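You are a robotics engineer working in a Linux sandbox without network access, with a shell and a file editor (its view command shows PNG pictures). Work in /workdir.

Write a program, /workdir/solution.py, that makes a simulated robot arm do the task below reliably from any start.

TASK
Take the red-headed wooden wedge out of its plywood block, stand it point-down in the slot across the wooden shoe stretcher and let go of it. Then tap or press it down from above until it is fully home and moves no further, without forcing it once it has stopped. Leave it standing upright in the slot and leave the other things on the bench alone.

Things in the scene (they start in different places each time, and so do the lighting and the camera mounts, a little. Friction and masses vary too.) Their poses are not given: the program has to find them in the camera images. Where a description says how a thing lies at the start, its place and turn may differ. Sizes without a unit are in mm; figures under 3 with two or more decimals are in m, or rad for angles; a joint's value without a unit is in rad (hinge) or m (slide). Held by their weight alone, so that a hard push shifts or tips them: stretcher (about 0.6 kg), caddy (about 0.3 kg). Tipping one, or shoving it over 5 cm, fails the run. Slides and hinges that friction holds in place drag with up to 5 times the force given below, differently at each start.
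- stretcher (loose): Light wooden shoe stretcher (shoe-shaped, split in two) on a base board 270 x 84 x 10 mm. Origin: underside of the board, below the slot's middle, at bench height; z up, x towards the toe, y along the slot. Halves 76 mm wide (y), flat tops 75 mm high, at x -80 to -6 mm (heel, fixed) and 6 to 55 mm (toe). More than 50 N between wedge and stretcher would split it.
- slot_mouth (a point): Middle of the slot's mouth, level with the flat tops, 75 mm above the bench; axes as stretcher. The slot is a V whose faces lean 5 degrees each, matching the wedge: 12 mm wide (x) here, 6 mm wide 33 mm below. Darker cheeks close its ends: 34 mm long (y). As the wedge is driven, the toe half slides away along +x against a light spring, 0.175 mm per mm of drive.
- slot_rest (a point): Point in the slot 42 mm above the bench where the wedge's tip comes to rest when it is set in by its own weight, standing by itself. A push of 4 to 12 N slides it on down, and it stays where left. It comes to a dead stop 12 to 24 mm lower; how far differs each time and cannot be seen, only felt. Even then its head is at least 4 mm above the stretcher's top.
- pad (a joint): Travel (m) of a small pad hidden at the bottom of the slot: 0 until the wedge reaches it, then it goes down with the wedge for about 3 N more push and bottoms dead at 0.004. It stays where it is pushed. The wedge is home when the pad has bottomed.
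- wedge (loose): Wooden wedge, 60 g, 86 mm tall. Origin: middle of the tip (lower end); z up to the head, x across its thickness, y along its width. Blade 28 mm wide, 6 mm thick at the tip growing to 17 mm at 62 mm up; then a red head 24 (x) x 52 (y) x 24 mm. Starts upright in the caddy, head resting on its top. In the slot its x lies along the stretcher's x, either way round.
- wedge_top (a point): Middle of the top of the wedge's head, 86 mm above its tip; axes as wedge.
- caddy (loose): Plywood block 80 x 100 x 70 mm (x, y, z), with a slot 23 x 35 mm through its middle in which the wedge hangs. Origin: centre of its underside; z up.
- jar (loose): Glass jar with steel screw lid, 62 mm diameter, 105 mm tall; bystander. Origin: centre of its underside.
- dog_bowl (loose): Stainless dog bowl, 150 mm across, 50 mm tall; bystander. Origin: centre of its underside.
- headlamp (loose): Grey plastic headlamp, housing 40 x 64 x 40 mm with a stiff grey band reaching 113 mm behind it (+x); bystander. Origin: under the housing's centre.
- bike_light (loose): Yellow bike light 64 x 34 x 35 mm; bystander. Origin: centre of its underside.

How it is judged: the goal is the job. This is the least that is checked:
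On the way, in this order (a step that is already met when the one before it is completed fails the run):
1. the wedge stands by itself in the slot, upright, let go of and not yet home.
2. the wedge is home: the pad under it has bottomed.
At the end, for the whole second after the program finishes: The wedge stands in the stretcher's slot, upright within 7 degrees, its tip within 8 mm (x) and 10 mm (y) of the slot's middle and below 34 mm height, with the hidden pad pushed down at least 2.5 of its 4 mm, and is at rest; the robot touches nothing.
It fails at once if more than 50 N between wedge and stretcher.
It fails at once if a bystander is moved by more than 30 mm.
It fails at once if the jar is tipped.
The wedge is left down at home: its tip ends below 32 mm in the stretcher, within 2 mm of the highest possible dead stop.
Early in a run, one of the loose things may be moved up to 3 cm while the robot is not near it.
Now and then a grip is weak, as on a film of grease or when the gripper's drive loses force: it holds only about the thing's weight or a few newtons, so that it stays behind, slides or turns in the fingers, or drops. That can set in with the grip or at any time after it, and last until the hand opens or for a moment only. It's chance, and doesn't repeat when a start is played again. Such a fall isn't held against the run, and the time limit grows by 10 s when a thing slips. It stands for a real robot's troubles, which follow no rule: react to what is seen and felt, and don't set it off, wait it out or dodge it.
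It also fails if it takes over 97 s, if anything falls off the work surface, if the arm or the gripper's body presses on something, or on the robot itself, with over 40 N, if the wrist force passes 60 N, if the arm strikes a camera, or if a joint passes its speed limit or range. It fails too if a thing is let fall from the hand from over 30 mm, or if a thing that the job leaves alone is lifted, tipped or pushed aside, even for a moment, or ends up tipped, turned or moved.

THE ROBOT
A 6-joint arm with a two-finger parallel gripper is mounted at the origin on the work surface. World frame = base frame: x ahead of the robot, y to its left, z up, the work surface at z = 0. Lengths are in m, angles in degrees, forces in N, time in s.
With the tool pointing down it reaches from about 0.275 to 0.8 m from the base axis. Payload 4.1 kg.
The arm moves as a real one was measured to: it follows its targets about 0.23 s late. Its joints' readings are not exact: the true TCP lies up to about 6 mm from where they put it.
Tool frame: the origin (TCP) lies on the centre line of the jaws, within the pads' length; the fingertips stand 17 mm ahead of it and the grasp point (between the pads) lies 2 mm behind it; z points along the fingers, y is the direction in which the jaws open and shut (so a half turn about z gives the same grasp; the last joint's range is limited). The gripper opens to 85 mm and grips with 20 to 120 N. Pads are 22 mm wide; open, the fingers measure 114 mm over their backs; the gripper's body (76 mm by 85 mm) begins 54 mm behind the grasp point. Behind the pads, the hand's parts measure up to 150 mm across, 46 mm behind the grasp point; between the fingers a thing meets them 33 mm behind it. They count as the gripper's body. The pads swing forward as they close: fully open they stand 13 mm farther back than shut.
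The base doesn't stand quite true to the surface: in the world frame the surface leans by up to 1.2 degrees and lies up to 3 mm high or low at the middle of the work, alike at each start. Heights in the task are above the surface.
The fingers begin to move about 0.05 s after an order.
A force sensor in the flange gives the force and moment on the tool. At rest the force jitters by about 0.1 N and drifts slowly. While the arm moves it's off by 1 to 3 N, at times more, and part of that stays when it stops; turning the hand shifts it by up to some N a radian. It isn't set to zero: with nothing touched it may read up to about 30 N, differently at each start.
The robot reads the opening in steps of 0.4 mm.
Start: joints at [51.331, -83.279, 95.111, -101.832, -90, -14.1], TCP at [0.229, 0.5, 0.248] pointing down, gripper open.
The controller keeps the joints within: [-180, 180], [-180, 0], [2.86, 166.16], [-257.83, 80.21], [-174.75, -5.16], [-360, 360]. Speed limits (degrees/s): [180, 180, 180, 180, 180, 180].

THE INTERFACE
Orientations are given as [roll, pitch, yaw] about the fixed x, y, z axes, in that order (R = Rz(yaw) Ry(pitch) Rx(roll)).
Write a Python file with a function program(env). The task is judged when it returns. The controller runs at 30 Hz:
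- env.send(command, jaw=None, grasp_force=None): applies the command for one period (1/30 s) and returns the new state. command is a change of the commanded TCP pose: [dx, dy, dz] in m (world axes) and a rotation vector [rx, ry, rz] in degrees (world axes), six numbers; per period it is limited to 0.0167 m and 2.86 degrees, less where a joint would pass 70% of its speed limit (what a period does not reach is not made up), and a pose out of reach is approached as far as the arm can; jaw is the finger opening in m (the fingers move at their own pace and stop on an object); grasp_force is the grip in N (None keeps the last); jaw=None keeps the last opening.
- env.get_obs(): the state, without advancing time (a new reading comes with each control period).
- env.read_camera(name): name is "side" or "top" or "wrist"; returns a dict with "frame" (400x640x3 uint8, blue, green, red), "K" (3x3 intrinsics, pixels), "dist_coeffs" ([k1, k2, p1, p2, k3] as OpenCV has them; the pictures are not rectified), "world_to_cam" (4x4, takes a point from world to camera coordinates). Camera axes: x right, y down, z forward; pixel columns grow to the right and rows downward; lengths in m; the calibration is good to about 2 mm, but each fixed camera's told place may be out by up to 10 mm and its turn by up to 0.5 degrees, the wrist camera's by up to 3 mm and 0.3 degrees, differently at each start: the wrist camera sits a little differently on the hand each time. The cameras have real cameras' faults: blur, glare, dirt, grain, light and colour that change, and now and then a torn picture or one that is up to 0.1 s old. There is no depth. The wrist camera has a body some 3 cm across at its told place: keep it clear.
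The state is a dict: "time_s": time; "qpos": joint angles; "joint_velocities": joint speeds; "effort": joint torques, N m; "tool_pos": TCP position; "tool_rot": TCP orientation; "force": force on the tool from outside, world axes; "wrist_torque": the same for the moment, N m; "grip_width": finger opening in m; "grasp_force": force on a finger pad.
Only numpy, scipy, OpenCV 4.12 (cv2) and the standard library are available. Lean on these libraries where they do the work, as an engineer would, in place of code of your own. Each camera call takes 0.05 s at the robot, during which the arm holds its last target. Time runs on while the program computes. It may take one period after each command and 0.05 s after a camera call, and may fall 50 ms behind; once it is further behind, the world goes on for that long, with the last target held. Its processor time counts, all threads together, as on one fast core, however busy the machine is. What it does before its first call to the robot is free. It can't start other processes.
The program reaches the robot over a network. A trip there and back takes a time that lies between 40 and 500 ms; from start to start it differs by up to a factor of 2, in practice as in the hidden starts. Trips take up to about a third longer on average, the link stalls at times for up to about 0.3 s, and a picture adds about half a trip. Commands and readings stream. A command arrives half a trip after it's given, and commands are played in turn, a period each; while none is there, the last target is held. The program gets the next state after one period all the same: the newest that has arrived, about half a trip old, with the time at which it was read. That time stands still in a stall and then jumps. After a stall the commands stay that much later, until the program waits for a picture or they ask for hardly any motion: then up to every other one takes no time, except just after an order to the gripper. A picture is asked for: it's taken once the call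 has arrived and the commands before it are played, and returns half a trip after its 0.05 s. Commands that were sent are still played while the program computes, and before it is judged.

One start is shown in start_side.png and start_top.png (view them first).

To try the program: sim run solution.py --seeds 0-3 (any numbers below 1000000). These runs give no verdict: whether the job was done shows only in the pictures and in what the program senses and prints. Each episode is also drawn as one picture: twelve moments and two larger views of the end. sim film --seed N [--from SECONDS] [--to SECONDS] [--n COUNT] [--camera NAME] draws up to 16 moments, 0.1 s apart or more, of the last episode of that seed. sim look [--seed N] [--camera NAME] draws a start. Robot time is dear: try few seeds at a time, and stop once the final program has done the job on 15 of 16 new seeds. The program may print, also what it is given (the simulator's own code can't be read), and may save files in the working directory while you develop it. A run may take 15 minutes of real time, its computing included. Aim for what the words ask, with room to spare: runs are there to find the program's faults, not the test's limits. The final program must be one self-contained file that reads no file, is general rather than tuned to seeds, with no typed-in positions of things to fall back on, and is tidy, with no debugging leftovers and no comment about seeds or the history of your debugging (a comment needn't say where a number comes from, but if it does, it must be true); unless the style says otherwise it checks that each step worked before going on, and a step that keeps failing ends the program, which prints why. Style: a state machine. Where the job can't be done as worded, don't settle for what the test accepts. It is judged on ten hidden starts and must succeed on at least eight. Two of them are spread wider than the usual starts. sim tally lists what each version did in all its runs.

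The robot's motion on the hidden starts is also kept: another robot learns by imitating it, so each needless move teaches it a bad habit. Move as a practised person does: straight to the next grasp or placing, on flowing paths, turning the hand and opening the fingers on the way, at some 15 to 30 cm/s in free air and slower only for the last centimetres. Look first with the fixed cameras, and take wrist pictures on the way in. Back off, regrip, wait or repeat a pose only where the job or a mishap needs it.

View /workdir/start_side.png

View /workdir/start_top.png

```bash
cd /workdir; ls -la; sim --help; sim run --help; sim look --help; sim film --help; python3 -V; nproc
```

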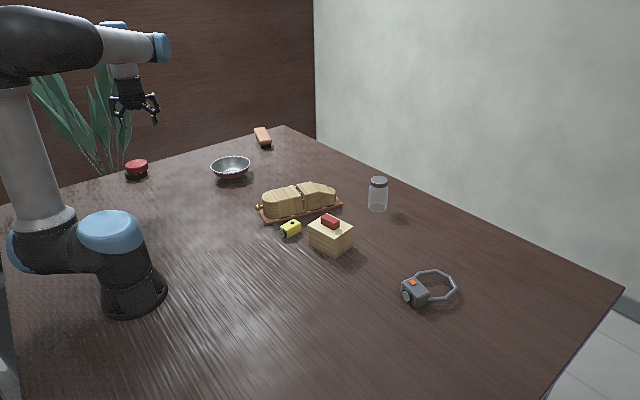

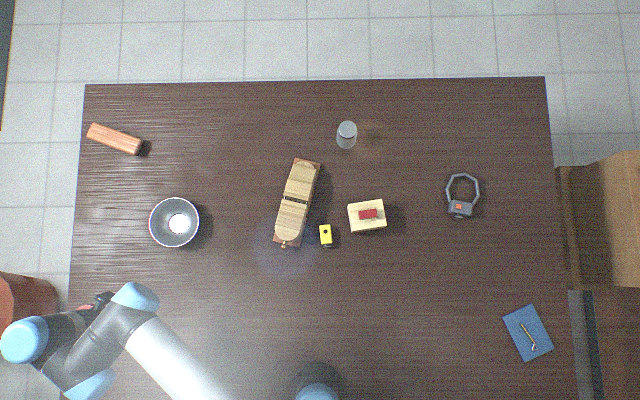

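```text
total 948
drwxr-xr-x  3 agent agent   4096 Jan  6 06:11 .
drwxr-xr-x 23 root  root    4096 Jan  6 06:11 ..
drwxr-xr-x  2 agent agent   4096 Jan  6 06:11 pics
-rw-r--r--  1 agent agent 396381 Jan  1  1970 start_side.png
-rw-r--r--  1 agent agent 560964 Jan  1  1970 start_top.png
usage: sim [-h] {run,look,film,tally} ...

positional arguments:
  {run,look,film,tally}

options:
  -h, --help            show this help message and exit
usage: sim run [-h] [--seeds SEEDS] [--film] program

positional arguments:
  program

options:
  -h, --help     show this help message and exit
  --seeds SEEDS
  --film
usage: sim look [-h] [--seed SEED] [--camera CAMERA]

options:
  -h, --help       show this help message and exit
  --seed SEED
  --camera CAMERA
usage: sim film [-h] [--seed SEED] [--from START] [--to STOP] [--n N]
                [--camera CAMERA]

options:
  -h, --help       show this help message and exit
  --seed SEED
  --from START
  --to STOP
  --n N
  --camera CAMERA
Python 3.13.15
4
```

```bash
cd /workdir; for s in 0 1 2; do sim look --seed $s; done; sim look --seed 0 --camera wrist; ls -la pics . ; sim tally
```

```text
picture: /workdir/pics/look_1.png
picture: /workdir/pics/look_2.png
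picture: /workdir/pics/look_3.png
picture: /workdir/pics/look_4.png
.:
total 948
drwxr-xr-x  3 agent agent   4096 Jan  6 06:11 .
drwxr-xr-x 23 root  root    4096 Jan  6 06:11 ..
drwxr-xr-x  2 agent agent   4096 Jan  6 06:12 pics
-rw-r--r--  1 agent agent 396381 Jan  1  1970 start_side.png
-rw-r--r--  1 agent agent 560964 Jan  1  1970 start_top.png

pics:
total 1332
drwxr-xr-x 2 agent agent   4096 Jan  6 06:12 .
drwxr-xr-x 3 agent agent   4096 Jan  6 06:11 ..
-rw-r--r-- 1 agent agent 327593 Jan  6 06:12 look_1.png
-rw-r--r-- 1 agent agent 343257 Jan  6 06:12 look_2.png
-rw-r--r-- 1 agent agent 349889 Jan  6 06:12 look_3.png
-rw-r--r-- 1 agent agent 329294 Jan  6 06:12 look_4.png
no runs yet
```

```bash
cd /workdir; mkdir -p dev; cat > dev/grab.py <<'E'
import numpy as np, pickle, time, os
def program(env):
    o=env.get_obs()
    print(o)
    d={'obs':o}
    for n in ('top','side','wrist','top'):
        c=env.read_camera(n); d[n+('2' if n in d else '')]=c
        print(n, env.get_obs()['time_s'])
    for n in ('top','side','wrist'):
        print(n,d[n]['K'],d[n]['dist_coeffs'],np.linalg.inv(d[n]['world_to_cam']).round(4))
    pickle.dump(d,open('/workdir/dev/g_%d.pkl'%int(time.time()*1000+np.random.randint(100)),'wb'))
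E
time sim run dev/grab.py --seeds 0-1; ls dev pics
```

View /workdir/pics/look_2.png

View /workdir/pics/look_4.png

```text
seed 0: ran (3.56 s)
  peaks (forces smoothed over 0.04 s; joint_speed as a share of its limit): {'wrist_N': 0.02, 'joint_speed': 0.0}
  printed:
    {'time_s': 0.0, 'qpos': array([  51.33037213,  -83.28010307,   95.11282746, -101.83155975,
            -90.00021046,  -14.10301235]), 'joint_velocities': array([ 0.01969498, -0.03576048, -0.08739073, -0.00286212, -0.0683768 ,
            0.01156085]), 'effort': array([-2.99298392e-01, -2.76766988e+01, -2.26982092e+01, -2.53296249e+00,
           -4.20032658e-03,  5.50285755e-03]), 'tool_pos': array([0.22866026, 0.50018213, 0.24829665]), 'tool_rot': array([-1.79999920e+02,  1.18081814e-03,  6.54333845e+01]), 'force': array([ 3.24796222,  5.93092352, -9.91441555]), 'wrist_torque': array([ 0.14172235, -0.18692815, -0.06449834]), 'grasp_force': 0.0, 'grip_width': 0.08532000000000001}
    top 0.375
    side 0.95
    wrist 1.4833
    top 2.0583
    top [[429.12    0.    319.39 ]
     [  0.    429.12  197.935]
     [  0.      0.      1.   ]] [0. 0. 0. 0. 0.] [[-0.0101 -0.9891  0.1471  0.3668]
     [-0.9999  0.0088 -0.0094 -0.0329]
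     [ 0.008  -0.1471 -0.9891  1.2925]
     [ 0.      0.      0.      1.    ]]
    side [[381.63888889   0.         319.5       ]
     [  0.         381.63888889 199.5       ]
     [  0.           0.           1.        ]] [0. 0. 0. 0. 0.] [[ 7.859e-01 -3.256e-01  5.256e-01 -7.070e-02]
     [-6.183e-01 -4.144e-01  6.678e-01 -8.273e-01]
     [ 4.000e-04 -8.499e-01 -5.270e-01  6.896e-01]
     [ 0.000e+00  0.000e+00  0.000e+00  1.000e+00]]
    wrist [[196.98666667   0.         323.12      ]
     [  0.         196.55333333 203.26666667]
     [  0.           0.           1.        ]] [0. 0. 0. 0. 0.] [[ 9.094e-01 -3.949e-01 -1.307e-01  2.487e-01]
     [-4.160e-01 -8.632e-01 -2.861e-01  5.800e-01]
     [ 1.000e-04  3.145e-01 -9.493e-01  3.732e-01]
     [ 0.000e+00  0.000e+00  0.000e+00  1.000e+00]]
seed 1: ran (3.34 s)
  peaks (forces smoothed over 0.04 s; joint_speed as a share of its limit): {'wrist_N': 0.02, 'joint_speed': 0.0}
  printed:
    {'time_s': 0.0, 'qpos': array([  51.33174723,  -83.27872797,   95.11145236, -101.83224729,
            -90.00021046,  -14.10026216]), 'joint_velocities': array([-0.03332061,  0.00161181, -0.07608342,  0.0258544 ,  0.07914903,
            0.07845435]), 'effort': array([-2.96305958e-01, -2.76947940e+01, -2.26913794e+01, -2.53091319e+00,
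            1.10484523e-02,  1.28335030e-02]), 'tool_pos': array([0.2286565 , 0.50019793, 0.24829666]), 'tool_rot': array([1.79999912e+02, 5.13987848e-04, 6.54320094e+01]), 'force': array([ 0.7971089 , -5.87633169, -2.56256155]), 'wrist_torque': array([-0.05458974,  0.0296079 , -0.07137274]), 'grasp_force': 0.0, 'grip_width': 0.08532000000000001}
    top 0.3583
    side 0.7833
    wrist 1.4
    top 1.8917
    top [[429.12    0.    319.39 ]
     [  0.    429.12  197.935]
     [  0.      0.      1.   ]] [0. 0. 0. 0. 0.] [[-1.9800e-02 -9.8770e-01  1.5530e-01  3.4460e-01]
     [-9.9980e-01  1.9600e-02 -2.9000e-03 -2.0700e-02]
     [-1.0000e-04 -1.5540e-01 -9.8790e-01  1.3105e+00]
     [ 0.0000e+00  0.0000e+00  0.0000e+00  1.0000e+00]]
    side [[381.63888889   0.         319.5       ]
     [  0.         381.63888889 199.5       ]
     [  0.           0.           1.        ]] [0. 0. 0. 0. 0.] [[ 0.7728 -0.3597  0.5229 -0.0709]
     [-0.6341 -0.4017  0.6608 -0.8133]
     [-0.0276 -0.8422 -0.5385  0.7044]
     [ 0.      0.      0.      1.    ]]
    wrist [[196.98666667   0.         323.12      ]
     [  0.         196.55333333 203.26666667]
     [  0.           0.           1.        ]] [0. 0. 0. 0. 0.] [[ 9.094e-01 -3.949e-01 -1.307e-01  2.487e-01]
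     [-4.160e-01 -8.632e-01 -2.861e-01  5.800e-01]
     [ 1.000e-04  3.145e-01 -9.493e-01  3.732e-01]
     [ 0.000e+00  0.000e+00  0.000e+00  1.000e+00]]
2 run
dev:
g_1799215982987.pkl
g_1799215984246.pkl
grab.py

pics:
look_1.png
look_2.png
look_3.png
look_4.png

real	0m18.557s
user	0m0.058s
sys	0m0.008s
```

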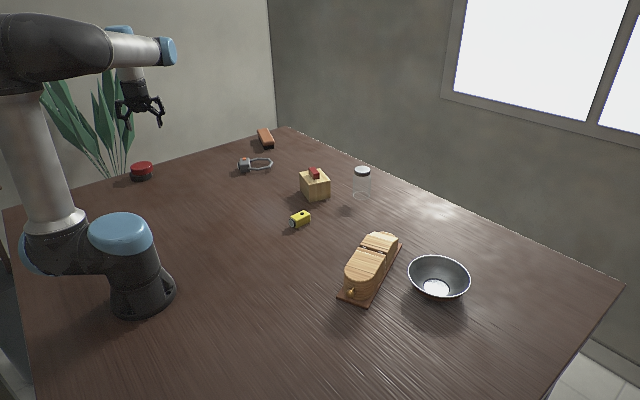

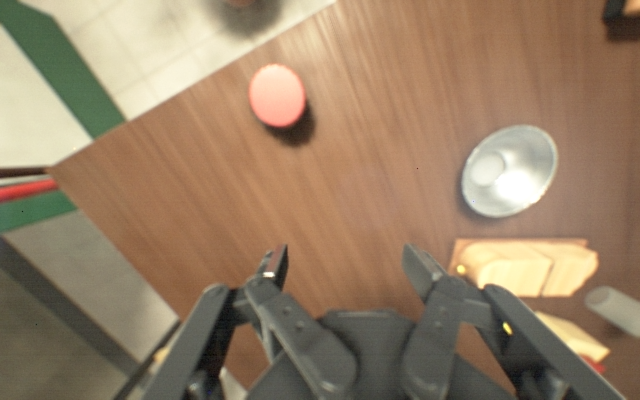

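```bash
cd /workdir; time (for s in $(seq 0 11); do sim look --seed $s --camera top; done); cat > dev/mont.py <<'E'
import sys,cv2,numpy as np
out,n=sys.argv[1],int(sys.argv[2])
im=[cv2.imread(f) for f in sys.argv[3:]]
while len(im)%n: im.append(np.zeros_like(im[0]))
cv2.imwrite(out,np.vstack([np.hstack(im[i:i+n]) for i in range(0,len(im),n)]))
E
python3 dev/mont.py dev/m.png 3 $(for i in $(seq 5 16); do echo pics/look_$i.png; done)
```

View /workdir/dev/m.png

```text
picture: /workdir/pics/look_5.png
picture: /workdir/pics/look_6.png
picture: /workdir/pics/look_7.png
picture: /workdir/pics/look_8.png
picture: /workdir/pics/look_9.png
picture: /workdir/pics/look_10.png
picture: /workdir/pics/look_11.png
picture: /workdir/pics/look_12.png
picture: /workdir/pics/look_13.png
picture: /workdir/pics/look_14.png
picture: /workdir/pics/look_15.png
picture: /workdir/pics/look_16.png

real	1m26.245s
user	0m0.852s
sys	0m0.723s
```

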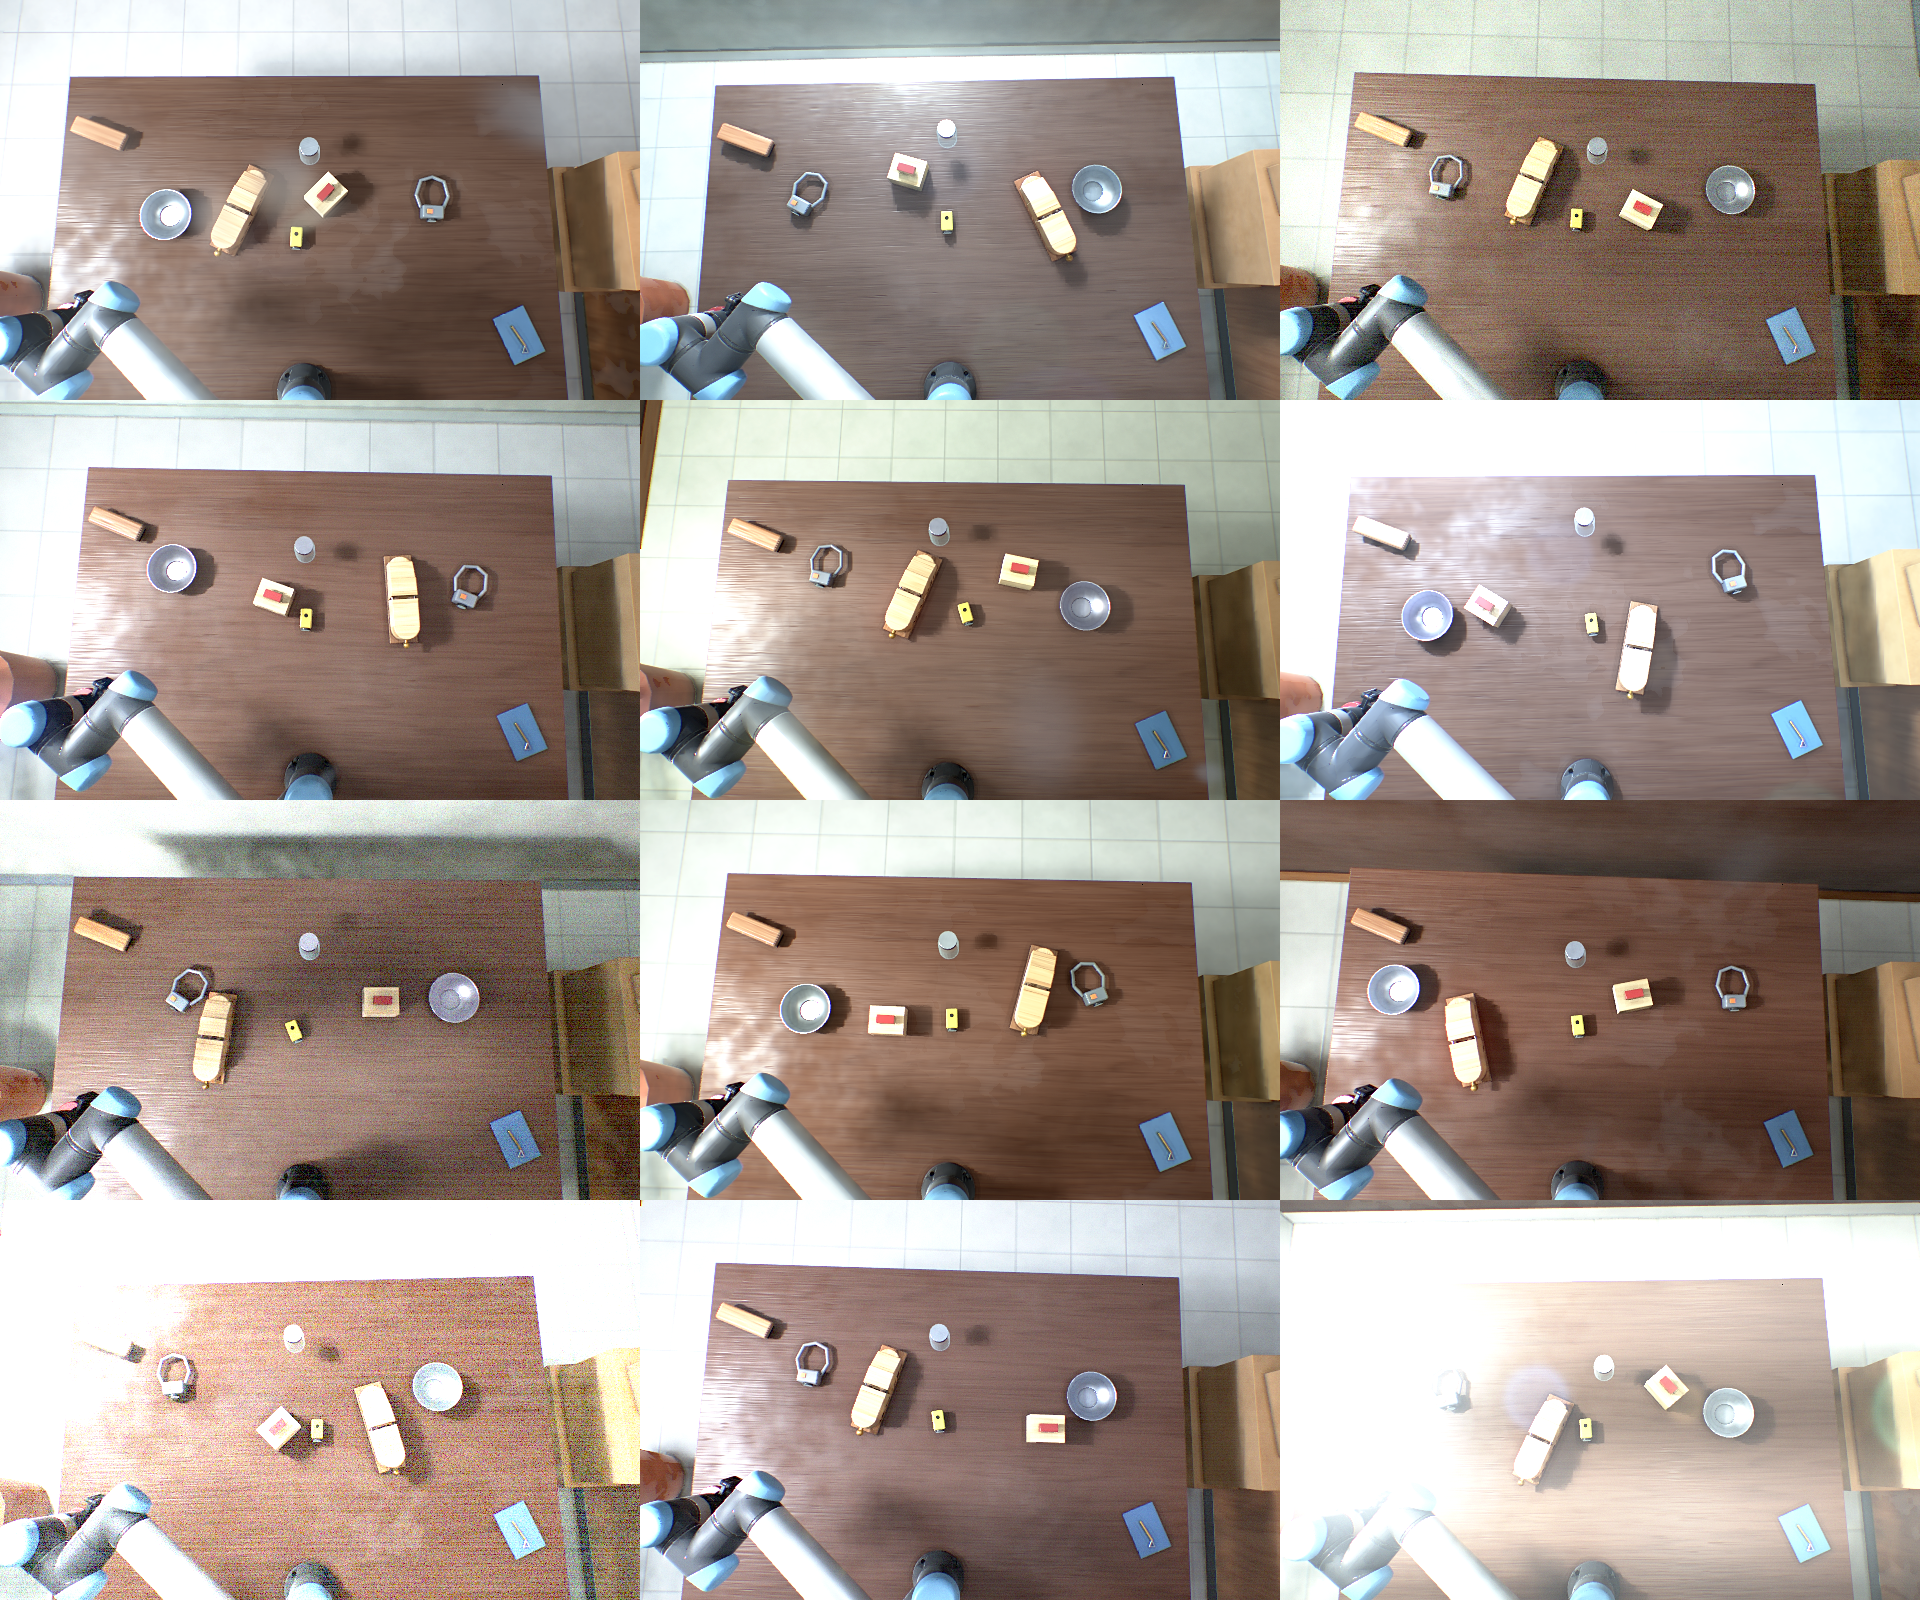

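```bash
cd /workdir; rm dev/g_*; cat > dev/grab.py <<'E'
import numpy as np, pickle, time, os
def program(env):
    d={'obs':env.get_obs()}
    for n in ('top','side','wrist'):
        d[n]=env.read_camera(n)
    f='/workdir/dev/g_%s.pkl'%os.urandom(4).hex()
    print(f, env.get_obs()['time_s'])
    pickle.dump(d,open(f,'wb'))
E
cat > dev/ren.py <<'E'
import sys,re,os
seed=None
for l in sys.stdin:
    m=re.match(r'seed (\d+)',l)
    if m: seed=int(m.group(1))
    m=re.search(r'/workdir/dev/([a-z]+)_[0-9a-f]{8}\.pkl',l)
    if m: os.rename(m.group(0),'/workdir/dev/%s%d.pkl'%(m.group(1),seed))
    print(l,end='')
E
time sim run dev/grab.py --seeds 0-15 | python3 dev/ren.py | grep -v -e peaks -e printed
python3 - <<'E'
import pickle,cv2,numpy as np
for cam in ('top','side'):
    im=[pickle.load(open(f'/workdir/dev/g{s}.pkl','rb'))[cam]['frame'][80:330,120:520] for s in range(16)]
    cv2.imwrite(f'/workdir/dev/m_{cam}.png',np.vstack([np.hstack(im[i:i+4]) for i in range(0,16,4)]))
E
```

View /workdir/dev/m_top.png

View /workdir/dev/m_side.png

```text
seed 0: ran (3.0 s)
    /workdir/dev/g_94c0b08d.pkl 1.4833
seed 1: ran (2.86 s)
    /workdir/dev/g_aa9047dc.pkl 1.4
seed 2: ran (2.83 s)
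    /workdir/dev/g_c370a2b1.pkl 1.3583
seed 3: ran (2.5 s)
    /workdir/dev/g_d89066a8.pkl 1.0917
seed 4: ran (3.01 s)
    /workdir/dev/g_c265c4ee.pkl 1.55
seed 5: ran (2.7 s)
    /workdir/dev/g_5e664e38.pkl 1.2833
seed 6: ran (2.71 s)
    /workdir/dev/g_4f8ad131.pkl 1.275
seed 7: ran (3.32 s)
    /workdir/dev/g_3d6eb167.pkl 1.8
seed 8: ran (3.05 s)
    /workdir/dev/g_f73ccb25.pkl 1.5833
seed 9: ran (2.52 s)
    /workdir/dev/g_d76b0519.pkl 1.0917
seed 10: ran (2.41 s)
    /workdir/dev/g_93b1d26b.pkl 0.9083
seed 11: ran (2.58 s)
    /workdir/dev/g_f0b17bbb.pkl 1.15
seed 12: ran (2.93 s)
    /workdir/dev/g_49a2e305.pkl 1.425
seed 13: ran (2.88 s)
    /workdir/dev/g_b283c5bc.pkl 1.4417
seed 14: ran (2.64 s)
    /workdir/dev/g_cd107927.pkl 1.225
seed 15: ran (2.99 s)
    /workdir/dev/g_8d774d0e.pkl 1.4917
16 run

real	0m58.514s
user	0m0.136s
sys	0m0.091s
```

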